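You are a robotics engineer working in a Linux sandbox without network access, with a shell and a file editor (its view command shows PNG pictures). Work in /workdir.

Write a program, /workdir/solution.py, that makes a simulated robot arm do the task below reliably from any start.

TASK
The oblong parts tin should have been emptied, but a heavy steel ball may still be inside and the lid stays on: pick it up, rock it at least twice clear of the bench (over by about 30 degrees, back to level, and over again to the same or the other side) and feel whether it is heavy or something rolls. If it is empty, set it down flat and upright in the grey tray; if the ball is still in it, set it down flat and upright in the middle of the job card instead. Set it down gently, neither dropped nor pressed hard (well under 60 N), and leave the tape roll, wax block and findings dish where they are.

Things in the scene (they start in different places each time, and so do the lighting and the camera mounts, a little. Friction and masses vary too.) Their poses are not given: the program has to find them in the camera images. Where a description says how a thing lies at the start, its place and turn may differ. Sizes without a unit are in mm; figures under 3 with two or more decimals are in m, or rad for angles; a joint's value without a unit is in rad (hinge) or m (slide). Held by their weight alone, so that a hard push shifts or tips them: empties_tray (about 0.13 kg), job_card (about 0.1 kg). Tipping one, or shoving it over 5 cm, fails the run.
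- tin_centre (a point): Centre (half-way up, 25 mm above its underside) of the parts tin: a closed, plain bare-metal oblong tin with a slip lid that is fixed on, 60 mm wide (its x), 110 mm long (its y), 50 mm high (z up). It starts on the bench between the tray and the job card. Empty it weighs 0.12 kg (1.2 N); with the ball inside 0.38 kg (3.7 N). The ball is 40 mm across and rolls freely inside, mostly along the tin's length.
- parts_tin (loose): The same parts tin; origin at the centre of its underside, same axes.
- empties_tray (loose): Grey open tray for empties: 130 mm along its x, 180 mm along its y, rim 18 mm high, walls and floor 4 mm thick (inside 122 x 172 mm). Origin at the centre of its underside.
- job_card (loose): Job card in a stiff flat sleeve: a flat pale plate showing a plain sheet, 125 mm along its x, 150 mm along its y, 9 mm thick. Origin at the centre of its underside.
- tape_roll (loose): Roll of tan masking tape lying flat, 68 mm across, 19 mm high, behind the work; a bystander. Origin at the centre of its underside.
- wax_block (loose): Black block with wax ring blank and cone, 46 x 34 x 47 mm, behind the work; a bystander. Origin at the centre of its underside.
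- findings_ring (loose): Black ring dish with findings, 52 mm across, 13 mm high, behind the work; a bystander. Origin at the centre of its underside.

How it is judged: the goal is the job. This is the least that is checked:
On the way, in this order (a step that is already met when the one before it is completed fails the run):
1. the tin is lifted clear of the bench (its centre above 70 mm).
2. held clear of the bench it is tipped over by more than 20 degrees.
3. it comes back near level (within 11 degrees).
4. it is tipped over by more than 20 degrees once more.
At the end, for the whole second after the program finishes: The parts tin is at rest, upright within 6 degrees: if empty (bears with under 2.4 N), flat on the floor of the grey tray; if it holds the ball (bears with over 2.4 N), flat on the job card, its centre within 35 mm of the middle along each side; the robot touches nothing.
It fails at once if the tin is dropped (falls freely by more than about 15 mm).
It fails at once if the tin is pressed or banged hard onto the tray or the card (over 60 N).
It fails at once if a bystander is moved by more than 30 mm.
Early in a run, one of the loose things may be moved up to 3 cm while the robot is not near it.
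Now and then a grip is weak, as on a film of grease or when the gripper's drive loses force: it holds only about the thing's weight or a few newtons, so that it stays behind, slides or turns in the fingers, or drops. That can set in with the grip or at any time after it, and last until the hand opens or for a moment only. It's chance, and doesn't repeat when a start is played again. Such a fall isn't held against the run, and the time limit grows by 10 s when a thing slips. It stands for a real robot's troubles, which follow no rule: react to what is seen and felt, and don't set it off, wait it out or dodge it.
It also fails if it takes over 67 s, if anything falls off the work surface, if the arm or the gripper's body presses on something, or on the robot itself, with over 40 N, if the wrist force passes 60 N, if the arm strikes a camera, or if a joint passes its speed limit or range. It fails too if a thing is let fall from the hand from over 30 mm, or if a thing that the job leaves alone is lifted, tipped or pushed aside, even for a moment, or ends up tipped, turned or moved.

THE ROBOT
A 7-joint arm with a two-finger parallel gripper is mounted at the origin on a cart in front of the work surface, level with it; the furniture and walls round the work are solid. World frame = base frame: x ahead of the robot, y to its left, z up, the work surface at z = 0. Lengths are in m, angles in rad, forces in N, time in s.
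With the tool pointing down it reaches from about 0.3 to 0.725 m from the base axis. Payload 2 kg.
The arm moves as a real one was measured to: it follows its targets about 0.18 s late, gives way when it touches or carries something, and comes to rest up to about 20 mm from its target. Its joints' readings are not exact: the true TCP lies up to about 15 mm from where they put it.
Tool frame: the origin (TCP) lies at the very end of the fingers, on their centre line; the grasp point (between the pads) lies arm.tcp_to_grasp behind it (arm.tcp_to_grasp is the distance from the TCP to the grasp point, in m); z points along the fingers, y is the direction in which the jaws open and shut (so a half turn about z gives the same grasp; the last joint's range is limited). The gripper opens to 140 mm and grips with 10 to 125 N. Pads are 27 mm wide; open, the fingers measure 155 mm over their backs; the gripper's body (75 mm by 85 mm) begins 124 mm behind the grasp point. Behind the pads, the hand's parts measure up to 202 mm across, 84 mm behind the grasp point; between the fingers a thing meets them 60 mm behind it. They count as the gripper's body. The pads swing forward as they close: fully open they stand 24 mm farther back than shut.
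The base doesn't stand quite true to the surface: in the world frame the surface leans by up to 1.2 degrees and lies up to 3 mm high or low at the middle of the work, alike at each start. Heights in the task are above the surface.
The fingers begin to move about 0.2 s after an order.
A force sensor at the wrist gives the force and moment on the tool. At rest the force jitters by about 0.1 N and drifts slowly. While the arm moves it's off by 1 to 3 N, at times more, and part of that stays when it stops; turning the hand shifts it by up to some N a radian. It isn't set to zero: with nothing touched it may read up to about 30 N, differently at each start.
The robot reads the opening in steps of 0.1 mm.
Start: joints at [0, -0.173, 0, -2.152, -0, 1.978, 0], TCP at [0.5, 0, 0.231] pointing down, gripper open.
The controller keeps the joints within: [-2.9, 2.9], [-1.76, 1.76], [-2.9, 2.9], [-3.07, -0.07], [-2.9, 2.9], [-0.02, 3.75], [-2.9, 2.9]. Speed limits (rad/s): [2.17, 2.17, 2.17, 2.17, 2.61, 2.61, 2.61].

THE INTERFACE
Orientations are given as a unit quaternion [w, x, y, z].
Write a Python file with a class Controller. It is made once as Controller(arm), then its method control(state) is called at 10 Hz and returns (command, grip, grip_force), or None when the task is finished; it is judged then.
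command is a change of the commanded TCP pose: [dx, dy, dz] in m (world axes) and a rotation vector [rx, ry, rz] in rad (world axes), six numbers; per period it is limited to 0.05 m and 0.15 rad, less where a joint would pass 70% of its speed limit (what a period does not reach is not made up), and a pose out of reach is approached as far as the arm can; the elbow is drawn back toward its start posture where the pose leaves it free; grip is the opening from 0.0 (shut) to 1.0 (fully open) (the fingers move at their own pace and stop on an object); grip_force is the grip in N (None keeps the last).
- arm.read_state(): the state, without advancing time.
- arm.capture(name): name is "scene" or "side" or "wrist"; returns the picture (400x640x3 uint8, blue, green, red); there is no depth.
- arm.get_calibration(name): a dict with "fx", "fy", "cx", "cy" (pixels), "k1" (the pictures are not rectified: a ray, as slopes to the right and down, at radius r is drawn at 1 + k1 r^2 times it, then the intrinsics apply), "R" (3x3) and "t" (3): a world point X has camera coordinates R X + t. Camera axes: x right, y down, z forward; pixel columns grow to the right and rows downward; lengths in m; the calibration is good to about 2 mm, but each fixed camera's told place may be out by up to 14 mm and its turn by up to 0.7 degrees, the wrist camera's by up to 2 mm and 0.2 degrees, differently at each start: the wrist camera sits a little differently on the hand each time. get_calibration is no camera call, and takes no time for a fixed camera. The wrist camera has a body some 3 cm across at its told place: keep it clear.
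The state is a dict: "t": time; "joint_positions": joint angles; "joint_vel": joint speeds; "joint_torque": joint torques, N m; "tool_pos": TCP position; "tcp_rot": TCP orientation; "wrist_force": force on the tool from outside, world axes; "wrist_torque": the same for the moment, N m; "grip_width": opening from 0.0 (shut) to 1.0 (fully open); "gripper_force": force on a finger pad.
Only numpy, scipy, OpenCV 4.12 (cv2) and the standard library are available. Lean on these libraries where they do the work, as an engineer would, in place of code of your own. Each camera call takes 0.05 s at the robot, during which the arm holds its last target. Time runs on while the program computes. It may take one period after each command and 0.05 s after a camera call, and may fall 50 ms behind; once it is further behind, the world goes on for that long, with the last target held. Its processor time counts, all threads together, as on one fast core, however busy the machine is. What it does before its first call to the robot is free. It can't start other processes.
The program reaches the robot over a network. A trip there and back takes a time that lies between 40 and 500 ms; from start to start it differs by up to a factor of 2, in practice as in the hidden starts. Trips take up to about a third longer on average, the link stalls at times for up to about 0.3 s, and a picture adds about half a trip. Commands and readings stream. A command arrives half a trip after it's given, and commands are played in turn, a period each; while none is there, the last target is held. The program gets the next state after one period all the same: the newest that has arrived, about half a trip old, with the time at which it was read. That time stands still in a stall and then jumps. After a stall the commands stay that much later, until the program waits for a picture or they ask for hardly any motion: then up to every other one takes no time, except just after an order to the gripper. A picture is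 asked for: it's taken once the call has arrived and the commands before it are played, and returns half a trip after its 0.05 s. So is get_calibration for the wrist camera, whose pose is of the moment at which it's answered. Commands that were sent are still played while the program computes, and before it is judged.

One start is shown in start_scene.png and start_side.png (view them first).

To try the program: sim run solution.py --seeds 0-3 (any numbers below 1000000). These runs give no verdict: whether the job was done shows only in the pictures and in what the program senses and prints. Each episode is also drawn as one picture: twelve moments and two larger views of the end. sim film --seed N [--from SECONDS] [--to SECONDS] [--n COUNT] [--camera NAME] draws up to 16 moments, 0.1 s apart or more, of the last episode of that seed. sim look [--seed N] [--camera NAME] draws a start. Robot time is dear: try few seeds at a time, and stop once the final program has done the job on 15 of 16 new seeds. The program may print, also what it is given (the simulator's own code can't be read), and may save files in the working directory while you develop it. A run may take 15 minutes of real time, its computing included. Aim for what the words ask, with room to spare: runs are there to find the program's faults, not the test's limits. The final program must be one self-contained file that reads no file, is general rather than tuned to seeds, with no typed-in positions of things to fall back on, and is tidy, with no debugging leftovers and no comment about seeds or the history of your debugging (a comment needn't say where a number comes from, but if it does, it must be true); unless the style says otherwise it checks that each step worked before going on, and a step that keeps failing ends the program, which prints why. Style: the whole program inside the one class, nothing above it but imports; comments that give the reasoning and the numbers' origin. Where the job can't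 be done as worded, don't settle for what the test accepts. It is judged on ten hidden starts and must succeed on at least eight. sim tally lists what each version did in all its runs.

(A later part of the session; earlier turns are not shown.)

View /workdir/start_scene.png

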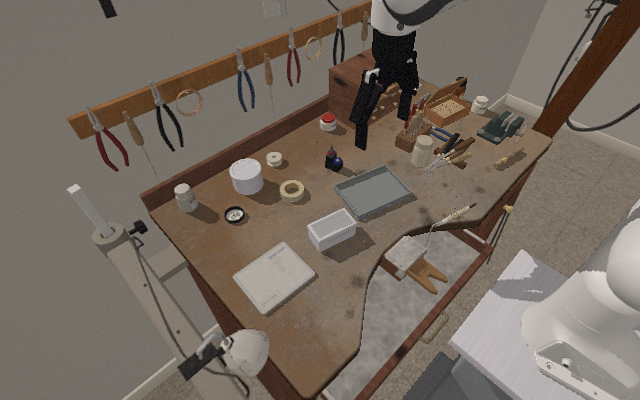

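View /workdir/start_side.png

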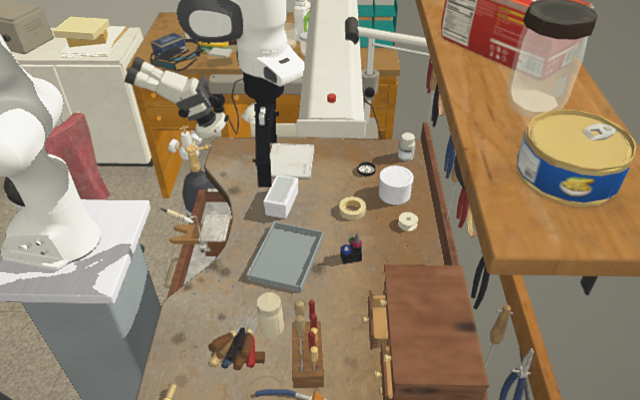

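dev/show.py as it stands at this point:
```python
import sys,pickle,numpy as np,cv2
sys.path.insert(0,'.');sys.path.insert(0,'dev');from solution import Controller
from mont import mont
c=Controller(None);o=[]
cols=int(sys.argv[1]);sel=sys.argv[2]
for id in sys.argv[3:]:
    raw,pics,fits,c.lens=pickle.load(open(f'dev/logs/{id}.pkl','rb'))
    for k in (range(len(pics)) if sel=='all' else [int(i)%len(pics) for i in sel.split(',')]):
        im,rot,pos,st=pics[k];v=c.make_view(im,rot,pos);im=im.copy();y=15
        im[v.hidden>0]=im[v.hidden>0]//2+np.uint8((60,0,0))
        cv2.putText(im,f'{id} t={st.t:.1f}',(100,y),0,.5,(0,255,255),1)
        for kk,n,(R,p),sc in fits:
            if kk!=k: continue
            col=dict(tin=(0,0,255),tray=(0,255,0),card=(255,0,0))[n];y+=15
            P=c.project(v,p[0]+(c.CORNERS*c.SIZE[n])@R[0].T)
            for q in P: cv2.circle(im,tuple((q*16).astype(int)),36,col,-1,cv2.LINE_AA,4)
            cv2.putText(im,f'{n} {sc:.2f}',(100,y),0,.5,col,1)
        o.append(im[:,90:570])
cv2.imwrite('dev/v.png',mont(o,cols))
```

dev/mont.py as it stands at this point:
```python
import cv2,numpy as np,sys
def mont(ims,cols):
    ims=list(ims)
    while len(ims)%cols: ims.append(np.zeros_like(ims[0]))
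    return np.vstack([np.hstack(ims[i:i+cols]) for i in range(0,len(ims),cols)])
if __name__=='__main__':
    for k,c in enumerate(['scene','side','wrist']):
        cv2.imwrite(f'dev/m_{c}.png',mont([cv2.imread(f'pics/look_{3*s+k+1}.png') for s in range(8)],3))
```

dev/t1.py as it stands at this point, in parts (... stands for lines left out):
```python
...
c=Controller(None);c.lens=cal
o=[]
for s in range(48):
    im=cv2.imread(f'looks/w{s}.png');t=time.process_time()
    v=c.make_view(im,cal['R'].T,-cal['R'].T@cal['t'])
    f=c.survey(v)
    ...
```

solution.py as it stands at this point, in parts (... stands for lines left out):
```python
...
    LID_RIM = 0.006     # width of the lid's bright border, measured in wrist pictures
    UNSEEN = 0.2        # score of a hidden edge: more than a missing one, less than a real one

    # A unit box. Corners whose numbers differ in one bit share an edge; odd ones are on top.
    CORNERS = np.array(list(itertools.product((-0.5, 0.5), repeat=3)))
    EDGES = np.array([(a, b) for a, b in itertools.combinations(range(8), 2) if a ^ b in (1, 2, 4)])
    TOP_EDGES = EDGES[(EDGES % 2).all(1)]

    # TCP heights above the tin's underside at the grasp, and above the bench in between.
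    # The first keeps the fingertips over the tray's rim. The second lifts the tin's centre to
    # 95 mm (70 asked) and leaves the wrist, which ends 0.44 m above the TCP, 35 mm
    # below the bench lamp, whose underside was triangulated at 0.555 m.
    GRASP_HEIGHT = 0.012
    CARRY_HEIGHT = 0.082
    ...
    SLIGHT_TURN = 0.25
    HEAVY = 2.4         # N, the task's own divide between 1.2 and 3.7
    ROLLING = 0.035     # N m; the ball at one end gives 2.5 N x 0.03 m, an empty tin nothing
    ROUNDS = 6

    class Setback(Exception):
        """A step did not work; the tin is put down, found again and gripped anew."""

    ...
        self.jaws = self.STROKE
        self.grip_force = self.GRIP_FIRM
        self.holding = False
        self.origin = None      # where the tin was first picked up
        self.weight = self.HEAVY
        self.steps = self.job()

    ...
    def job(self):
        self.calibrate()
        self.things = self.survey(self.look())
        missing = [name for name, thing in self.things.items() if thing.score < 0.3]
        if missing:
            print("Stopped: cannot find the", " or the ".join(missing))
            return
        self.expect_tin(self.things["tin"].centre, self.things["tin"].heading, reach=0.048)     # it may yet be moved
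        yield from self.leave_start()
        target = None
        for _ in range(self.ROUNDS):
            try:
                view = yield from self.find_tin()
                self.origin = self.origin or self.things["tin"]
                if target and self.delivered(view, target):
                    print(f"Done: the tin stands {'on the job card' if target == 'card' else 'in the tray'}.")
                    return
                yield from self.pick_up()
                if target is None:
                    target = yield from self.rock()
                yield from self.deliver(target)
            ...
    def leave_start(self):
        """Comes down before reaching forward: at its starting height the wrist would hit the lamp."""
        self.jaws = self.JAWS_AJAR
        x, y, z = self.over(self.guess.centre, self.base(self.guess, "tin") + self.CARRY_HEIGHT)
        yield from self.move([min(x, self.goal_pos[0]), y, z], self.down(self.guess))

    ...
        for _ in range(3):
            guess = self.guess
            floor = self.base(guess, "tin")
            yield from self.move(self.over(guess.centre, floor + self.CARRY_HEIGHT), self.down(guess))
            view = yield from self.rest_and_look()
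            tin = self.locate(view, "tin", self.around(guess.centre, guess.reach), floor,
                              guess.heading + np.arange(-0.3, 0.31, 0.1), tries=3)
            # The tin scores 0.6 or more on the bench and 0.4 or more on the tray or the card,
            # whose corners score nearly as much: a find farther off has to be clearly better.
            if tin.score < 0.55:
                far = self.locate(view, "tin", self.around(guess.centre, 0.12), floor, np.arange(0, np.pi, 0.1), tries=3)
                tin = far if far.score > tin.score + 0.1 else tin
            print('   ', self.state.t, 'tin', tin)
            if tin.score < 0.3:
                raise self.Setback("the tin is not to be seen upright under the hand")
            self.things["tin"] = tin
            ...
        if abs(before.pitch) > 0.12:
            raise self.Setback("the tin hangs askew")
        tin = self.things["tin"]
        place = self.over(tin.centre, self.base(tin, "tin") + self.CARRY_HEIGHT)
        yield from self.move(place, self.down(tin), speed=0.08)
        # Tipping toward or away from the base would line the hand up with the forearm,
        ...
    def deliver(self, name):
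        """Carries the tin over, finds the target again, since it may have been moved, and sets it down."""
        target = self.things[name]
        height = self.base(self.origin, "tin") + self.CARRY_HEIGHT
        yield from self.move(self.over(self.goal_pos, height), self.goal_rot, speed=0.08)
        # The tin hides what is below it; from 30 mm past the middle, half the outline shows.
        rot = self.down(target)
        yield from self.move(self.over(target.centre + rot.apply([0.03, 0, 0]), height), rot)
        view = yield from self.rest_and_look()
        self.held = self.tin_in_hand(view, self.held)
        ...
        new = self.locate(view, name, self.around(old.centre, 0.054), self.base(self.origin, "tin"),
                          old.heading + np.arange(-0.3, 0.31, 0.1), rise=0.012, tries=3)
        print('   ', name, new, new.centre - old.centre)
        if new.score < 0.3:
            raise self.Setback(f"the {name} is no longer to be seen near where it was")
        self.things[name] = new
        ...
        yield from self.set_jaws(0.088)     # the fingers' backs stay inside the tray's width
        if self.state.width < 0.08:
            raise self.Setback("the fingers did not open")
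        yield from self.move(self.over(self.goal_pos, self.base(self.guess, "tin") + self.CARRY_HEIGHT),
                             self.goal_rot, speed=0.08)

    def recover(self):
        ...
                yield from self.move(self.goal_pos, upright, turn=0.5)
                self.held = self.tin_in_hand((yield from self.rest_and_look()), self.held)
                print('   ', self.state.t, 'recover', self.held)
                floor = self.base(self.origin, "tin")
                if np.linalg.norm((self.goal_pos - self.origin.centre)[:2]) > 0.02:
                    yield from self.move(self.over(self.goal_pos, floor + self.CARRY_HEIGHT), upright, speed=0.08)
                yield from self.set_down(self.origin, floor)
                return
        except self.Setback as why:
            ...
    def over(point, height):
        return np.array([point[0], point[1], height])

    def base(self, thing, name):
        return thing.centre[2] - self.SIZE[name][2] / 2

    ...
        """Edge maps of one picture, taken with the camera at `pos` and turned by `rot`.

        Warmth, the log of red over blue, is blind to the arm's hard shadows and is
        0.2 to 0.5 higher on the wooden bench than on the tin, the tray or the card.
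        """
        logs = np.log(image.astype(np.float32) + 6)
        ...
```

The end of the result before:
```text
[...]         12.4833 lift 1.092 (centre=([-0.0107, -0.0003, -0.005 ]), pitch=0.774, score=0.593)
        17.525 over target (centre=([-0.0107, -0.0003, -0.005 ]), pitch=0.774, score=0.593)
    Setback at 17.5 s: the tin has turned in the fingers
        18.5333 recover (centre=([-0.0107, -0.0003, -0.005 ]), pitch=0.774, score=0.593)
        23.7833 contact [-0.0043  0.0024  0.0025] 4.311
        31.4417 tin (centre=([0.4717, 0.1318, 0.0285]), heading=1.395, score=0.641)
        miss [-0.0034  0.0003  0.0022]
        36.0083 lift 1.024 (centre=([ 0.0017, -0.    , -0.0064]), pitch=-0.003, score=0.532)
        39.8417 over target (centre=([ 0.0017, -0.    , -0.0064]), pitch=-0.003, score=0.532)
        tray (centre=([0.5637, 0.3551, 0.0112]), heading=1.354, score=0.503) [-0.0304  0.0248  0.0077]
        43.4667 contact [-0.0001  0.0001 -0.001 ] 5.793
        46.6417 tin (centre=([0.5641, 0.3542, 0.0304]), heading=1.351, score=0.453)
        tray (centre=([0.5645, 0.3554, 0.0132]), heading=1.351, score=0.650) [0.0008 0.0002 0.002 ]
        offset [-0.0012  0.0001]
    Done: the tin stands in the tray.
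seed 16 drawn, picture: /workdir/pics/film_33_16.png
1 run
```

```bash
cd /workdir; python3 dev/show.py 4 0,4,5,6,7,8,9 729e;  python3 -c "
import pickle,numpy as np
raw=pickle.load(open('dev/logs/729e.pkl','rb'))[0]
for st,r,g in raw[125:290:3]: print('%.1f'%(st['t']),st['wrist_force'].round(1),st['tool_pos'].round(3))
"
```

View /workdir/dev/v.png

```text
14.6 [4.6 0.9 1.4] [0.485 0.136 0.086]
15.0 [4.7 0.4 1.4] [0.48  0.134 0.086]
15.2 [4.2 0.9 1.9] [0.479 0.133 0.089]
15.5 [ 3.5 -0.4  2. ] [0.479 0.149 0.092]
15.8 [4.  1.4 1.3] [0.507 0.199 0.099]
16.1 [5.3 2.1 2. ] [0.541 0.263 0.096]
16.5 [5.2 2.3 1.6] [0.573 0.323 0.094]
16.8 [5.1 1.7 1.4] [0.591 0.351 0.09 ]
17.1 [4.6 1.1 1.7] [0.594 0.354 0.089]
17.8 [4.8 1.4 1.6] [0.595 0.355 0.09 ]
18.1 [4.5 1.1 1.3] [0.595 0.355 0.09 ]
18.8 [4.6 1.2 1.4] [0.595 0.355 0.09 ]
19.1 [4.3 1.3 1.5] [0.595 0.354 0.09 ]
19.4 [4.9 1.7 1.7] [0.594 0.352 0.087]
19.7 [4.9 1.4 1.5] [0.59  0.339 0.081]
20.0 [4.8 1.2 1.2] [0.581 0.317 0.081]
20.3 [5.  1.5 1.5] [0.563 0.284 0.082]
20.6 [5.2 0.7 2. ] [0.544 0.246 0.082]
20.9 [5.5 1.3 0.5] [0.524 0.208 0.083]
21.2 [4.2 2.3 1.7] [0.505 0.174 0.083]
21.5 [3.8 1.2 1.3] [0.487 0.145 0.084]
21.8 [5.1 0.8 1.8] [0.476 0.125 0.084]
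22.1 [4.5 1.1 1.9] [0.469 0.116 0.085]
22.4 [4.1 1.4 1.3] [0.467 0.115 0.077]
22.7 [4.4 1.4 1.7] [0.465 0.113 0.067]
23.0 [4.7 1.  1.7] [0.465 0.113 0.062]
23.3 [4.2 1.  6. ] [0.466 0.113 0.057]
23.6 [4.  0.9 6.7] [0.467 0.114 0.057]
23.9 [3.9 1.  6.8] [0.467 0.114 0.057]
24.2 [4.8 0.9 4.6] [0.467 0.114 0.056]
24.5 [3.9 0.3 6.5] [0.469 0.12  0.05 ]
24.8 [4.5 0.2 6.8] [0.47  0.127 0.045]
25.1 [5.1 0.5 6.6] [0.471 0.132 0.038]
25.4 [4.4 0.3 6.4] [0.472 0.137 0.031]
25.7 [5.3 0.3 6.3] [0.471 0.142 0.022]
26.0 [3.9 2.1 5.4] [0.471 0.147 0.013]
26.3 [4.7 1.  3.8] [0.473 0.145 0.012]
26.6 [4.4 1.5 2.7] [0.473 0.144 0.012]
26.9 [4.7 1.4 4.3] [0.473 0.143 0.012]
27.2 [4.  1.7 7.6] [0.473 0.143 0.011]
27.5 [3.6 2.  7.5] [0.473 0.143 0.011]
27.8 [3.7 2.  6.3] [0.473 0.143 0.011]
28.1 [4.8 1.4 2.7] [0.473 0.143 0.011]
28.4 [4.7 1.  2.8] [0.474 0.141 0.011]
28.7 [4.5 1.1 3. ] [0.473 0.141 0.012]
29.0 [4.7 0.9 1.9] [0.478 0.143 0.015]
29.3 [5.2 2.  2.8] [0.481 0.144 0.041]
29.6 [4.5 1.3 2.7] [0.481 0.145 0.072]
29.9 [4.8 1.8 2.9] [0.481 0.146 0.084]
30.2 [4.7 1.5 2. ] [0.486 0.147 0.082]
30.5 [ 4.2 -0.5  3.4] [0.484 0.13  0.087]
30.8 [4.3 1.2 3.3] [0.474 0.129 0.089]
31.1 [5.  1.2 2.8] [0.473 0.133 0.088]
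31.8 [4.6 1.5 3. ] [0.473 0.132 0.088]
32.1 [5.2 1.4 3.7] [0.475 0.133 0.079]
```

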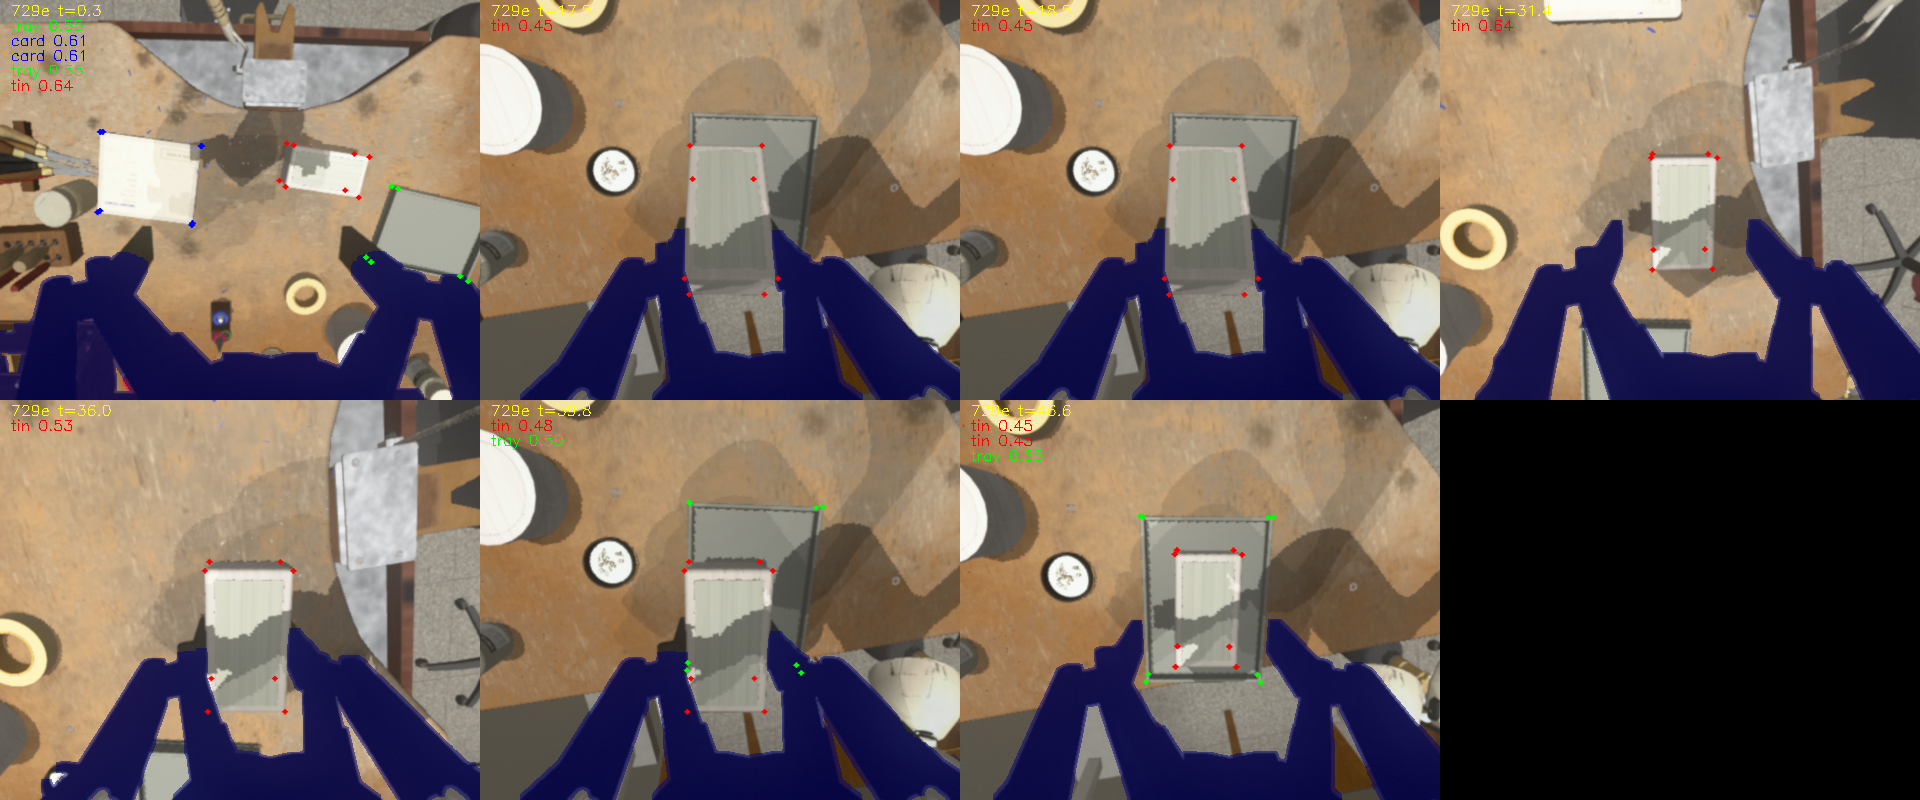

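```bash
cd /workdir; python3 - <<'E'
import re
s=open('solution.py').read()
s=re.sub(r"\n *print\('   .*","",s)
def rep(a,b,n=1):
    global s
    assert s.count(a)==n,a
    s=s.replace(a,b)
rep('''        self.expect_tin(self.things["tin"].centre, self.things["tin"].heading, reach=0.048)     # it may yet be moved
''','''        self.origin = self.things["tin"]
        self.expect_tin(self.origin.centre, self.origin.heading, reach=0.048)   # it may yet be moved 30 mm
''')
rep('''        self.origin = None      # where the tin was first picked up
''','')
rep('''        for _ in range(self.ROUNDS):''','''        for attempt in range(self.ROUNDS):''')
rep('''                self.origin = self.origin or self.things["tin"]
''','''                if attempt == 0:
                    self.origin = self.things["tin"]
''')
rep('''                yield from self.pick_up()
''','''                if self.state.t > self.LAST_START:
                    print("Stopped: no time is left to pick the tin up again.")
                    return
                yield from self.pick_up()
''')
rep('''    ROUNDS = 6
''','''    ROUNDS = 6
    LAST_START = 57.0   # s; picking up and delivering take nearly 20 of the 77 s allowed after a slip
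''')
rep('''self.over(self.guess.centre, self.base(self.guess, "tin") + self.CARRY_HEIGHT)''','self.aloft(self.guess.centre)')
rep('''self.over(guess.centre, floor + self.CARRY_HEIGHT)''','self.aloft(guess.centre)')
rep('''self.over(tin.centre, self.base(tin, "tin") + self.CARRY_HEIGHT)''','self.aloft(tin.centre)')
rep('''        height = self.base(self.origin, "tin") + self.CARRY_HEIGHT
''','')
rep("self.over(self.goal_pos, height)","self.aloft(self.goal_pos)")
rep("self.over(target.centre + rot.apply([0.03, 0, 0]), height)","self.aloft(target.centre + rot.apply([0.03, 0, 0]))")
rep('''self.over(self.goal_pos, self.base(self.guess, "tin") + self.CARRY_HEIGHT),
                             self.goal_rot''','self.aloft(self.goal_pos), self.goal_rot')
rep('''                floor = self.base(self.origin, "tin")
''','')
rep("self.over(self.goal_pos, floor + self.CARRY_HEIGHT)","self.aloft(self.goal_pos)")
rep("self.set_down(self.origin, floor)",'self.set_down(self.origin, self.base(self.origin, "tin"))')
rep('''    def base(self, thing, name):''','''    def aloft(self, point):
        """At carrying height over a point; the bench's height is taken from where the tin started."""
        return self.over(point, self.base(self.origin, "tin") + self.CARRY_HEIGHT)

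    def base(self, thing, name):''')
rep('''leaves the wrist, which ends 0.44 m above the TCP, 35 mm
    # below the bench lamp, whose underside was triangulated at 0.555 m.''','''leaves the wrist, which ends about 0.44 m above the TCP, some 30 mm
    # below the bench lamp, whose underside was triangulated at about 0.555 m.''')
rep("0.2 to 0.5 higher","some 0.2 to 0.6 higher")
rep("The tin scores 0.6 or more on the bench and 0.4 or more on","The tin scores about 0.6 to 0.75 on the bench and 0.4 to 0.6 on")
rep("if tin.score < 0.3:","if tin.score < self.SEEN:")
rep("if new.score < 0.3:","if new.score < self.SEEN:")
rep("if thing.score < 0.3]","if thing.score < self.SEEN]")
rep('''
    # A unit box.''','''    SEEN = 0.3          # least score that counts as a find; true ones measured 0.4 and up

    # A unit box.''')
open('solution.py','w').write(s)
E
cat solution.py; awk 'length>120{print FILENAME": "FNR}' solution.py
for s in $(seq 48 199); do f=$(sim look --seed $s --camera wrist | awk '{print $2}'); mv $f dev/looks/w$s.png; done
```

```bash
cd /workdir/dev; cat > t5.py <<'E'
import sys,pickle,time,numpy as np,cv2
sys.path.insert(0,'..');from solution import Controller
from scipy.spatial.transform import Rotation as Rot
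from mont import mont
cal=pickle.load(open('probe.pkl','rb'))[1][2][2]
c=Controller(None);c.lens=cal
o=[];rows=[]
for s in range(200):
    im=cv2.imread(f'looks/w{s}.png')
    v=c.make_view(im,cal['R'].T,-cal['R'].T@cal['t'])
    f=c.survey(v)
    def br(n):
        u=c.project(v,f[n].centre+Rot.from_euler('z',f[n].heading).apply(c.CORNERS*c.SIZE[n]*.8));m=np.zeros((400,640),'u1');cv2.fillConvexPoly(m,cv2.convexHull(u.astype('i4')),1);return np.percentile(im[m>0],90)
    rows.append([x for n in c.SIZE for x in (*f[n].centre,np.degrees(f[n].heading),f[n].score)]+[br('card')-br('tray')])
    for n,col in zip(c.SIZE,((0,0,255),(0,255,0),(255,0,0))):
        P=c.project(v,f[n].centre+Rot.from_euler('z',f[n].heading).apply(c.CORNERS*c.SIZE[n]))
        for a,b in c.EDGES: cv2.line(im,tuple((P[a]*16).astype(int)),tuple((P[b]*16).astype(int)),col,1,cv2.LINE_AA,4)
    cv2.putText(im,str(s),(150,100),0,.6,(0,0,0),2);o.append(im[80:300,140:640])
r=np.array(rows);np.set_printoptions(precision=3,suppress=True,linewidth=200);print(r.min(0));print(r.max(0))
k=list(dict.fromkeys([*np.argsort(r[:,4])[:8],*np.argsort(r[:,9])[:6],*np.argsort(r[:,14])[:6],*np.argsort(r[:,15])[:6]]))[:24]
cv2.imwrite('v.png',mont([o[i] for i in k],4))
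E
OMP_NUM_THREADS=1 python3 t5.py
```

View /workdir/dev/v.png

```text
import itertools
from types import SimpleNamespace

import cv2
import numpy as np
from scipy.optimize import differential_evolution
from scipy.spatial.transform import Rotation


class Controller:
    """Picks up the parts tin, rocks it, and puts it on the card (ball inside) or in the tray.

    Everything is found with the wrist camera: it shares the errors of the arm's
    readings, so they cancel when a thing is measured from just above it.
    The steps are generators that yield one command per period.
    """

    # From the task: length, width and height. A box's own x axis is its long one.
    SIZE = {"tin": np.array([0.110, 0.060, 0.050]),
            "tray": np.array([0.180, 0.130, 0.018]),
            "card": np.array([0.150, 0.125, 0.009])}
    SEAT = {"tray": 0.004, "card": 0.009}   # height of the face that the tin goes on
    TRAY_INSIDE = np.array([0.172, 0.122])
    STROKE = 0.140
    LID_RIM = 0.006     # width of the lid's bright border, measured in wrist pictures
    UNSEEN = 0.2        # score of a hidden edge: more than a missing one, less than a real one
    SEEN = 0.3          # least score that counts as a find; true ones measured 0.4 and up

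    # A unit box. Corners whose numbers differ in one bit share an edge; odd ones are on top.
    CORNERS = np.array(list(itertools.product((-0.5, 0.5), repeat=3)))
    EDGES = np.array([(a, b) for a, b in itertools.combinations(range(8), 2) if a ^ b in (1, 2, 4)])
    TOP_EDGES = EDGES[(EDGES % 2).all(1)]

    # TCP heights above the tin's underside at the grasp, and above the bench in between.
    # The first keeps the fingertips over the tray's rim. The second lifts the tin's centre to
    # 95 mm (70 asked) and leaves the wrist, which ends about 0.44 m above the TCP, some 30 mm
    # below the bench lamp, whose underside was triangulated at about 0.555 m.
    GRASP_HEIGHT = 0.012
    CARRY_HEIGHT = 0.082
    JAWS_AJAR = 0.100   # 20 mm to spare on each side of the tin, and no more: things lie close
    GRIP_FIRM = 60.0
    GRIP_LIGHT = 10.0
    ROCK = 0.57         # the arm stops some 0.03 rad short, which leaves about 31 degrees
    # A tin turned farther than this in the fingers is laid flat by leaning the hand. That is
    # done mid-bench only: over a far tray it would stretch the elbow straight.
    SLIGHT_TURN = 0.25
    HEAVY = 2.4         # N, the task's own divide between 1.2 and 3.7
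    ROLLING = 0.035     # N m; the ball at one end gives 2.5 N x 0.03 m, an empty tin nothing
    ROUNDS = 6
    LAST_START = 57.0   # s; picking up and delivering take nearly 20 of the 77 s allowed after a slip

    class Setback(Exception):
        """A step did not work; the tin is put down, found again and gripped anew."""

    def __init__(self, arm):
        self.arm = arm
        self.state = None
        self.recent = []
        self.jaws = self.STROKE
        self.grip_force = self.GRIP_FIRM
        self.holding = False
        self.weight = self.HEAVY
        self.steps = self.job()

    def control(self, state):
        self.note(state)
        command = next(self.steps, None)
        return None if command is None else (command, self.jaws / self.STROKE, self.grip_force)

    # ------------------------------------------------------------------ the job

    def job(self):
        self.calibrate()
        self.things = self.survey(self.look())
        missing = [name for name, thing in self.things.items() if thing.score < self.SEEN]
        if missing:
            print("Stopped: cannot find the", " or the ".join(missing))
            return
        self.origin = self.things["tin"]
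        self.expect_tin(self.origin.centre, self.origin.heading, reach=0.048)   # it may yet be moved 30 mm
        yield from self.leave_start()
        target = None
        for attempt in range(self.ROUNDS):
            try:
                view = yield from self.find_tin()
                if attempt == 0:
                    self.origin = self.things["tin"]
                if target and self.delivered(view, target):
                    print(f"Done: the tin stands {'on the job card' if target == 'card' else 'in the tray'}.")
                    return
                if self.state.t > self.LAST_START:
                    print("Stopped: no time is left to pick the tin up again.")
                    return
                yield from self.pick_up()
                if target is None:
                    target = yield from self.rock()
                yield from self.deliver(target)
            except self.Setback as why:
                print(f"Setback at {self.state.t:.1f} s: {why}")
                yield from self.recover()
        print("Stopped: the setbacks above keep recurring.")

    def leave_start(self):
        """Comes down before reaching forward: at its starting height the wrist would hit the lamp."""
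        self.jaws = self.JAWS_AJAR
        x, y, z = self.aloft(self.guess.centre)
        yield from self.move([min(x, self.goal_pos[0]), y, z], self.down(self.guess))

    def expect_tin(self, centre, heading, reach=0.024):
        """Notes where to search for the tin first."""
        self.guess = SimpleNamespace(centre=centre, heading=heading, reach=reach)

    def find_tin(self):
        """Brings the open hand over the tin and measures it from there."""
        self.jaws = self.JAWS_AJAR
        for _ in range(3):
            guess = self.guess
            floor = self.base(guess, "tin")
            yield from self.move(self.aloft(guess.centre), self.down(guess))
            view = yield from self.rest_and_look()
            tin = self.locate(view, "tin", self.around(guess.centre, guess.reach), floor,
                              guess.heading + np.arange(-0.3, 0.31, 0.1), tries=3)
            # The tin scores about 0.6 to 0.75 on the bench and 0.4 to 0.6 on the tray or the card,
            # whose corners score nearly as much: a find farther off has to be clearly better.
            if tin.score < 0.55:
                far = self.locate(view, "tin", self.around(guess.centre, 0.12), floor, np.arange(0, np.pi, 0.1), tries=3)
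                tin = far if far.score > tin.score + 0.1 else tin
            if tin.score < self.SEEN:
                raise self.Setback("the tin is not to be seen upright under the hand")
            self.things["tin"] = tin
            self.expect_tin(tin.centre, tin.heading)
            if (np.linalg.norm((tin.centre - self.state.pos)[:2]) < 0.018
                    and (self.down(tin) * self.state.rot.inv()).magnitude() < 0.15):
                return view
        raise self.Setback("the hand does not come to rest over the tin")

    def pick_up(self):
        """Grips the tin across its width, lifts it a little, weighs it and checks the hold."""
        tin = self.things["tin"]
        floor, rot = self.base(tin, "tin"), self.down(tin)
        grasp = self.over(tin.centre, floor + self.GRASP_HEIGHT)
        free = self.mean("force")
        yield from self.move(self.over(tin.centre, self.goal_pos[2] - 0.015), rot, speed=0.08)
        for _ in range(2):
            yield from self.move(grasp, rot, speed=0.06)
            yield from self.rest()
            if np.linalg.norm(self.mean("force") - free) > 6:    # moving alone leaves up to 3 N
                raise self.Setback("the fingers touched something on the way down")
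            if np.linalg.norm(self.state.pos - grasp) < 0.007:
                break
            self.start_from_here()
        self.tare = self.mean("force")[2]
        self.grip_force = self.GRIP_FIRM
        yield from self.set_jaws(0.0)
        if abs(self.state.width - self.SIZE["tin"][1]) > 0.005:
            raise self.Setback(f"the fingers closed to {self.state.width * 1000:.0f} mm, not on the tin")
        if self.state.pinch < self.GRIP_FIRM / 3:
            raise self.Setback(f"the pads press with only {self.state.pinch:.0f} N")
        self.holding = True
        depth = self.state.pos[2] - tin.centre[2]
        # The arm gives some 8 mm under the full tin, so 28 mm is enough to hang it free.
        yield from self.move(grasp + (0, 0, 0.028), rot, speed=0.06)
        self.held = self.tin_in_hand((yield from self.rest_and_look()))
        self.weight = self.tare - self.mean("force")[2]
        if self.held.centre[2] - depth > 0.008:     # the fit itself is good to about 3 mm
            yield from self.set_down(tin, floor)
            raise self.Setback("the tin stayed behind")

    def rock(self):
        """Tips the tin end over end, to one side and then the other. Returns where it belongs."""
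        before = self.held
        if abs(before.pitch) > 0.12:
            raise self.Setback("the tin hangs askew")
        tin = self.things["tin"]
        place = self.aloft(tin.centre)
        yield from self.move(place, self.down(tin), speed=0.08)
        # Tipping toward or away from the base would line the hand up with the forearm,
        # where joints 5 and 7 race; so the tin is first turned to lie roughly crosswise.
        crosswise = np.arctan2(place[1], place[0]) + np.pi / 2
        skew = np.clip((tin.heading - crosswise + np.pi / 2) % np.pi - np.pi / 2, -0.4, 0.4)
        level = Rotation.from_euler("xz", (np.pi, crosswise + skew))
        yield from self.move(place, level)
        yield from self.hold(1)
        terms, moments, weights = [], [], [self.weight]
        for side in (1, -1):
            # The return stops a degree short of level, so that a ball stays at the end it ran to.
            for order in (self.ROCK, 0.02):
                yield from self.move(place, level * Rotation.from_euler("y", side * order), turn=0.5)
                yield from self.rest()
                tilt = (level.inv() * self.state.rot).as_rotvec()[1]
                if abs(tilt - side * order) > 0.12:
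                    raise self.Setback("the hand did not follow the rocking")
                terms.append((1, np.sin(tilt), side))
                moments.append(level.inv().apply(self.mean("torque"))[1])
            weights.append(self.tare - self.mean("force")[2])
        self.held = self.tin_in_hand((yield from self.rest_and_look()))
        if abs(self.held.pitch - before.pitch) > 0.1 or np.linalg.norm(self.held.centre - before.centre) > 0.008:
            raise self.Setback("the tin slipped while it was rocked")
        # Whatever is fixed in the hand gives a moment that follows the sine of the tilt.
        # Only a load that runs from end to end gives one that follows the side last tipped to.
        rolling = np.linalg.lstsq(np.array(terms), moments)[0][2]
        self.weight = np.median(weights)
        # Each sign is scaled to about -1 for an empty tin and +1 for the ball.
        ball = (self.weight - self.HEAVY) / 1.25 + (rolling - self.ROLLING) / self.ROLLING > 0
        print(f"Weight {self.weight:.1f} N, rolling moment {rolling:.3f} N m:", "ball inside." if ball else "empty.")
        return "card" if ball else "tray"

    def deliver(self, name):
        """Carries the tin over, finds the target again, since it may have been moved, and sets it down."""
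        target = self.things[name]
        yield from self.move(self.aloft(self.goal_pos), self.goal_rot, speed=0.08)
        # The tin hides what is below it; from 30 mm past the middle, half the outline shows.
        rot = self.down(target)
        yield from self.move(self.aloft(target.centre + rot.apply([0.03, 0, 0])), rot)
        view = yield from self.rest_and_look()
        self.held = self.tin_in_hand(view, self.held)
        if abs(self.held.pitch) > self.SLIGHT_TURN:
            raise self.Setback("the tin has turned in the fingers")
        self.hide_tin(view, *self.held_pose())
        target = self.find_again(view, name)
        yield from self.set_down(target, self.base(target, name) + self.SEAT[name])

    def find_again(self, view, name):
        old = self.things[name]
        # The bench's height is known best from the close look at the tin, and its lean is small.
        new = self.locate(view, name, self.around(old.centre, 0.054), self.base(self.origin, "tin"),
                          old.heading + np.arange(-0.3, 0.31, 0.1), rise=0.012, tries=3)
        if new.score < self.SEEN:
            raise self.Setback(f"the {name} is no longer to be seen near where it was")
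        self.things[name] = new
        return new

    def delivered(self, view, name):
        """Whether the tin stands where it should, with some 5 to 10 mm to spare."""
        tin, target = self.things["tin"], self.things[name]
        if np.linalg.norm((tin.centre - target.centre)[:2]) > 0.07:
            return False
        turn = Rotation.from_euler("z", tin.heading)
        self.hide_tin(view, turn, tin.centre)
        target = self.find_again(view, name)
        corners = self.in_frame(tin.centre + turn.apply(self.CORNERS * self.SIZE["tin"]), target)
        if name == "card":
            return (np.abs(corners.mean(0)) < 0.025).all()
        return (np.abs(corners) < self.TRAY_INSIDE / 2 - 0.004).all()

    def set_down(self, spot, surface):
        """Stands the tin at `spot` on a surface at that height, by feel, and lets go."""
        held, rot = self.held, self.down(spot)
        half = self.SIZE["tin"] / 2
        # The lower end of the underside, in tool axes, goes where that end belongs.
        end = -np.sign(held.pitch) * half[0] if abs(held.pitch) > 0.12 else 0.0
        foot = held.centre + Rotation.from_euler("y", held.pitch).apply([end, 0, half[2]])
        hinge = self.over(spot.centre, surface) + rot.apply([end, 0, 0])
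        touch = hinge - rot.apply(foot)
        unloaded = self.mean("force")[2] + np.clip(self.weight, 1, 5)
        self.expect_tin(self.over(spot.centre, surface + half[2]), spot.heading)
        yield from self.move(self.over(touch, self.goal_pos[2]), rot, speed=0.1)
        yield from self.lower(touch[2], unloaded)
        if end:
            yield from self.lay_flat(hinge, touch - hinge, -held.pitch, unloaded)
        # The arm is a spring: wound up, it would dive when the fingers open.
        yield from self.move(self.over(self.goal_pos, self.state.pos[2] - 0.005), self.goal_rot, speed=0.08)
        yield from self.let_go()

    def lower(self, expected, unloaded):
        """Descends until the surface pushes back 3 N more than it takes to bear the tin.

        A weak grip lets the tin slide up in the fingers without that force, so the descent
        also ends 12 mm below the `expected` height, just before the fingertips would touch.
        """
        lowest = expected - 0.012
        for _ in range(3):
            while self.state.force[2] < unloaded + 3 and self.state.pos[2] > lowest:
                if self.goal_pos[2] < lowest - 0.03:
                    break
                # 50 mm/s, then 20 mm/s for the last 12 mm. The arm yields about 2 mm to a newton,
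                # so half a second's delay in stopping adds only some 5 N.
                stride = 0.005 if self.goal_pos[2] > expected + 0.012 else 0.002
< truncated lines 279-318 >
...0.02:
                    yield from self.move(self.aloft(self.goal_pos), upright, speed=0.08)
                yield from self.set_down(self.origin, self.base(self.origin, "tin"))
                return
        except self.Setback as why:
            print(f"Setback at {self.state.t:.1f} s: {why}")
        if not self.holding:
            yield from self.let_go()

    # ------------------------------------------------------------------ arm and hand

    def note(self, state):
        self.state = SimpleNamespace(
            t=state["t"], pos=np.array(state["tool_pos"]),
            rot=Rotation.from_quat(state["tcp_rot"], scalar_first=True),
            force=np.array(state["wrist_force"]), torque=np.array(state["wrist_torque"]),
            width=state["grip_width"] * self.STROKE, pinch=state["gripper_force"])
        if not self.recent or self.state.t > self.recent[-1].t:    # a stalled link repeats itself
            self.recent = self.recent[-2:] + [self.state]

    def mean(self, reading):
        return np.mean([getattr(state, reading) for state in self.recent], axis=0)

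    def calibrate(self):
        """Reads the wrist camera's seat on the hand, once, and times a trip over the link."""
        asked = self.state.t
        self.lens = self.arm.get_calibration("wrist")
        self.note(self.arm.read_state())
        self.trip = max(self.state.t - asked, 0.15)
        rot = np.array(self.lens["R"]).T
        self.mount_rot = self.state.rot.inv().as_matrix() @ rot
        self.mount_pos = self.state.rot.inv().apply(-rot @ self.lens["t"] - self.state.pos)
        self.start_from_here()

    def start_from_here(self):
        """Reckons the next move from where the arm rests, which makes up for its sag and friction."""
        self.goal_pos, self.goal_rot = self.state.pos, self.state.rot

    @staticmethod
    def over(point, height):
        return np.array([point[0], point[1], height])

    def aloft(self, point):
        """At carrying height over a point; the bench's height is taken from where the tin started."""
        return self.over(point, self.base(self.origin, "tin") + self.CARRY_HEIGHT)

    def base(self, thing, name):
        return thing.centre[2] - self.SIZE[name][2] / 2

    @staticmethod
    def down(thing):
        """The hand pointing down with its jaws across a thing, the way round that joint 7 can reach."""
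        least = np.arctan2(thing.centre[1], thing.centre[0]) - 0.55
        return Rotation.from_euler("xz", (np.pi, least + (thing.heading - least) % np.pi))

    def hand_heading(self):
        along = self.state.rot.apply([1, 0, 0])
        return np.arctan2(along[1], along[0])

    def step(self, pos, rot):
        """One period of motion, with a watch on the tin: once it is gone the pads close or go slack."""
        command = np.r_[pos - self.goal_pos, (rot * self.goal_rot.inv()).as_rotvec()]
        self.goal_pos, self.goal_rot = pos, rot
        yield command
        if self.holding and (self.state.width < 0.045 or self.mean("pinch") < 0.05):
            self.holding = False
            self.expect_tin(self.over(self.recent[0].pos, self.guess.centre[2]), self.hand_heading(), reach=0.048)
            raise self.Setback("the tin slipped out of the fingers")

    def hold(self, periods):
        for _ in range(periods):
            yield from self.step(self.goal_pos, self.goal_rot)

    def move(self, pos, rot, speed=0.18, turn=0.8):
        """A straight, eased move at a mean speed (m/s, rad/s) that the controller will not clip."""
        start_pos, start_rot = self.goal_pos, self.goal_rot
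        shift, twist = pos - start_pos, (rot * start_rot.inv()).as_rotvec()
        periods = int(10 * max(np.linalg.norm(shift) / speed, np.linalg.norm(twist) / turn) + 1.8)
        for u in np.arange(1, periods + 1) / periods:
            u = u * u * (3 - 2 * u)
            yield from self.step(start_pos + u * shift, Rotation.from_rotvec(u * twist) * start_rot)

    def wait(self, still):
        """Waits for the last order to take effect (a trip and the lag) and for `still` readings."""
        due = self.state.t + self.trip + 0.35
        while self.state.t < due + 1.5 and not (self.state.t >= due and still(self.recent[0], self.state)):
            yield from self.hold(1)

    def rest(self):
        yield from self.wait(lambda old, new: np.linalg.norm(new.pos - old.pos) < 0.001
                             and (new.rot * old.rot.inv()).magnitude() < 0.008)

    def set_jaws(self, width):
        self.jaws, before = width, self.state.width
        yield from self.wait(lambda old, new: abs(new.width - old.width) < 0.001
                             and (abs(new.width - before) > 0.005 or abs(new.width - width) < 0.005))

    def rest_and_look(self):
        yield from self.rest()
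        view = self.look()
        self.start_from_here()
        return view

    # ------------------------------------------------------------------ vision

    def look(self):
        image = self.arm.capture("wrist")
        self.note(self.arm.read_state())
        tool = self.state
        return self.make_view(image, tool.rot.as_matrix() @ self.mount_rot, tool.pos + tool.rot.apply(self.mount_pos))

    def make_view(self, image, rot, pos):
        """Edge maps of one picture, taken with the camera at `pos` and turned by `rot`.

        Warmth, the log of red over blue, is blind to the arm's hard shadows and is
        some 0.2 to 0.6 higher on the wooden bench than on the tin, the tray or the card.
        """
        logs = np.log(image.astype(np.float32) + 6)
        warmth, light = logs[..., 2] - logs[..., 0], logs.mean(-1)
        slopes = {}
        for sigma in (0.8, 2.2):    # pixels: one to measure with, one to search with
            smooth = cv2.GaussianBlur(np.dstack([warmth, light]), (0, 0), sigma)
            # Scaled so that a sharp edge reads about the height of its step.
            slopes[sigma] = np.dstack([cv2.Sobel(smooth, -1, *d, scale=(2 * sigma + 1) / 8) for d in ((1, 0), (0, 1))])
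        # The hand is the black that reaches in from the picture's lower edge.
        grey = cv2.blur(cv2.cvtColor(image, cv2.COLOR_BGR2GRAY), (3, 3))
        dark = (grey < 0.3 * np.percentile(grey, 75)).astype(np.uint8)
        _, blobs = cv2.connectedComponents(cv2.morphologyEx(dark, cv2.MORPH_OPEN, np.ones((5, 5))))
        hand = np.isin(blobs, blobs[-1][blobs[-1] > 0]).astype(np.uint8)
        return SimpleNamespace(rot=rot, pos=pos, fine=slopes[0.8], coarse=slopes[2.2],
                               hidden=cv2.dilate(hand, np.ones((7, 7))), warmth=cv2.blur(warmth, (15, 15)))

    def project(self, view, points):
        local = (points - view.pos) @ view.rot
        slope = local[..., :2] / np.maximum(local[..., 2:], 0.01)
        slope *= 1 + self.lens["k1"] * np.minimum((slope ** 2).sum(-1, keepdims=True), 4)
        pixels = slope * (self.lens["fx"], self.lens["fy"]) + (self.lens["cx"], self.lens["cy"])
        return pixels.astype(np.float32)

    def edge_support(self, view, fine, ends, used, channel, step, up=1.0, down=0.0):
        """How well (0 to 1) the picture shows an edge along each of many convex outlines.

        `ends` holds pixels, by outline, edge and end. An edge as high as `step` scores a half;
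        `up` and `down` weigh a rise and a fall from inside to outside.
        """
        start, along = ends[:, :, 0], ends[:, :, 1] - ends[:, :, 0]
        length = np.linalg.norm(along, axis=-1) + 1e-6
        normal = along[..., ::-1] * np.float32((1, -1)) / length[..., None]
        normal *= np.sign((normal * (start - ends.mean((1, 2))[:, None])).sum(-1, keepdims=True))
        count = 20 if fine else 6
        share = (np.arange(count, dtype=np.float32)[:, None] + 0.5) / count
        samples = (start[:, :, None] + along[:, :, None] * share).reshape(len(ends), -1, 2)
        shape = (*length.shape, count)
        slopes = cv2.remap(view.fine if fine else view.coarse, samples, None, cv2.INTER_LINEAR).reshape(*shape, 4)
        hidden = cv2.remap(view.hidden, samples, None, cv2.INTER_NEAREST, borderValue=1).reshape(shape)
        gx, gy, nx, ny = slopes[..., channel], slopes[..., channel + 2], normal[..., :1], normal[..., 1:]
        across, astray = gx * nx + gy * ny, np.abs(gx * ny - gy * nx)
        edge = np.maximum(np.maximum(up * across, -down * across) - astray, 0)
        support = np.where(hidden, self.UNSEEN, edge / (edge + step)).mean(-1)
        return (support * length * used).sum(-1) / (length * used).sum(-1)

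    def match(self, view, name, rots, centres, fine):
        """Scores many poses of a box by its outline, and the tin also by its lid."""
        size = self.SIZE[name]

        def corners(box):
            return self.project(view, centres[:, None] + (self.CORNERS * box) @ rots.transpose(0, 2, 1))

        # An edge is on the outline if just one of its two faces is turned to the camera.
        eye = np.einsum("nji,nj->ni", rots, view.pos - centres)
        on_outline = (self.CORNERS[self.EDGES].sum(1) * eye[:, None] > size / 2).sum(-1) == 1
        outer = corners(size)
        outline = self.edge_support(view, fine, outer[:, self.EDGES], on_outline, 0, 0.1)
        if name != "tin":
            return outline
        # Over the tray or the card there is no step in warmth, but the lid's border is
        # brighter than the panel inside it and, unless in shadow, than what lies around it.
        inner = corners(size - (2 * self.LID_RIM, 2 * self.LID_RIM, 0))
        border = self.edge_support(view, fine, outer[:, self.TOP_EDGES], 1, 1, 0.04, up=0.5, down=1.0)
        panel = self.edge_support(view, fine, inner[:, self.TOP_EDGES], 1, 1, 0.03)
        # Seen edge-on, a lid would match any one line, so it then counts only as hidden.
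        shown = np.clip((eye[:, 2] - size[2] / 2) / np.linalg.norm(eye, axis=1) / 0.4, 0, 1)
        return (outline + shown * (border + panel) + (1 - shown) * 2 * self.UNSEEN) / 3

    def fit(self, view, name, pose_of, grid, reach, tries):
        """Searches a grid of parameters, then refines its best few peaks, each within `reach`."""
        rough = np.concatenate([self.match(view, name, *pose_of(part), False)
                                for part in np.array_split(grid, len(grid) // 2000 + 1)])
        results = []
        for _ in range(tries):
            peak = grid[rough.argmax()]
            rough[(np.abs(grid - peak) < reach).all(1)] = 0
            results.append(differential_evolution(
                lambda p: -self.match(view, name, *pose_of(p.T), True), np.c_[peak - reach, peak + reach], x0=peak,
                popsize=10, maxiter=25, tol=0, polish=False, vectorized=True, updating="deferred", rng=0))
        best = min(results, key=lambda result: result.fun)
        return best.x, -best.fun

    def locate(self, view, name, spots, base, headings, rise=0.022, tries=1):
        """Fits an upright box near one of `spots`; its apparent size tells how far, up to `rise`, off `base` it is."""
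        height = base + self.SIZE[name][2] / 2

        def pose_of(p):
            centres = np.c_[p[:, :2], np.full(len(p), height)]
            ray = view.pos - centres
            return Rotation.from_euler("z", p[:, 2]).as_matrix(), centres + ray * p[:, 3:] / ray[:, 2:]

        grid = np.array([(x, y, heading, 0) for x, y in spots for heading in headings])
        p, score = self.fit(view, name, pose_of, grid, np.array([0.009, 0.009, 0.12, rise]), tries)
        return SimpleNamespace(centre=pose_of(p[None])[1][0], heading=p[2], score=score)

    @staticmethod
    def around(centre, reach):
        steps = np.arange(-reach, reach + 1e-6, 0.006)
        return np.array(list(itertools.product(steps, steps))) + centre[:2]

    @staticmethod
    def in_frame(points, thing):
        return (points[:, :2] - thing.centre[:2]) @ Rotation.from_euler("z", thing.heading).as_matrix()[:2, :2]

    def survey(self, view):
        """Finds the three things anywhere within the arm's reach (0.3 to 0.725 m)."""
        x, y = np.meshgrid(np.arange(0.3, 0.73, 0.01), np.arange(-0.6, 0.6, 0.01))
        points = np.c_[x.ravel(), y.ravel(), np.zeros(x.size)][np.hypot(x, y).ravel() < 0.725]
        pixels = self.project(view, points + (0, 0, 0.02))[None]
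        warmth = cv2.remap(view.warmth, pixels, None, cv2.INTER_NEAREST, borderValue=np.nan)[0]
        spots = points[warmth < np.nanpercentile(warmth, 45), :2]   # only the greyer half can be theirs
        headings = np.arange(0, np.pi, np.pi / 18)

        def clear_of(name, thing, margin):
            return (np.abs(self.in_frame(spots, thing)) > self.SIZE[name][:2] / 2 + margin).any(-1)

        # The tray and the card are much alike in size, so they are judged as a pair.
        pairs = []
        for a, b in itertools.permutations(("tray", "card")):
            first = self.locate(view, a, spots, 0, headings)
            pairs.append({a: first, b: self.locate(view, b, spots[clear_of(a, first, 0.1)], 0, headings)})
        found = max(pairs, key=lambda pair: sum(thing.score for thing in pair.values()))
        tray, card = found["tray"], found["card"]
        middle, gap = (tray.centre + card.centre)[:2] / 2, np.linalg.norm(tray.centre - card.centre)
        between = (clear_of("tray", tray, 0.015) & clear_of("card", card, 0.015)
                   & (np.linalg.norm(spots - middle, axis=1) < gap / 2))
        found["tin"] = self.locate(view, "tin", spots[between] if between.any() else spots, 0, headings)
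        return found

    def tin_in_hand(self, view, before=None):
        """The tin's centre in tool axes and its pitch: between flat pads it can only slide and turn.

        Against the pale card the fit is loose, so the pose from `before` stands unless clearly beaten.
        """
        tool = self.state

        def pose_of(p):
            turn = Rotation.from_euler("y", p[:, 3]) * Rotation.from_euler("x", np.pi)
            return (tool.rot * turn).as_matrix(), tool.pos + tool.rot.apply(p[:, :3])

        slides = np.arange(-0.028, 0.029, 0.005)
        grid = np.array(list(itertools.product(slides, [0], slides, np.arange(-1.3, 1.31, 0.1))))
        p, score = self.fit(view, "tin", pose_of, grid, np.array([0.006, 0.004, 0.008, 0.12]), 3)
        if before and score < 0.06 + self.match(view, "tin", *pose_of(np.r_[before.centre, before.pitch][None]), True)[0]:
            return before
        return SimpleNamespace(centre=p[:3], pitch=p[3], score=score)

    def held_pose(self):
        tool = self.state
        return tool.rot * Rotation.from_euler("y", self.held.pitch), tool.pos + tool.rot.apply(self.held.centre)

    def hide_tin(self, view, rot, centre):
        """Marks the tin, with 3 mm all round, as hiding what is behind it."""
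        pixels = self.project(view, centre + rot.apply(self.CORNERS * (self.SIZE["tin"] + 0.006)))
        cv2.fillConvexPoly(view.hidden, cv2.convexHull(pixels.astype(np.int32)), 1)
solution.py: 126
solution.py: 297
solution.py: 577
```

```text
[  0.443   0.029   0.01   41.91    0.321   0.427  -0.148  -0.002  71.846   0.483   0.432  -0.151  -0.01   72.219   0.498 -24.   ]
[  0.618   0.197   0.029 140.955   0.768   0.62    0.343   0.026 105.93    0.761   0.624   0.359   0.021 106.194   0.754  97.   ]
```

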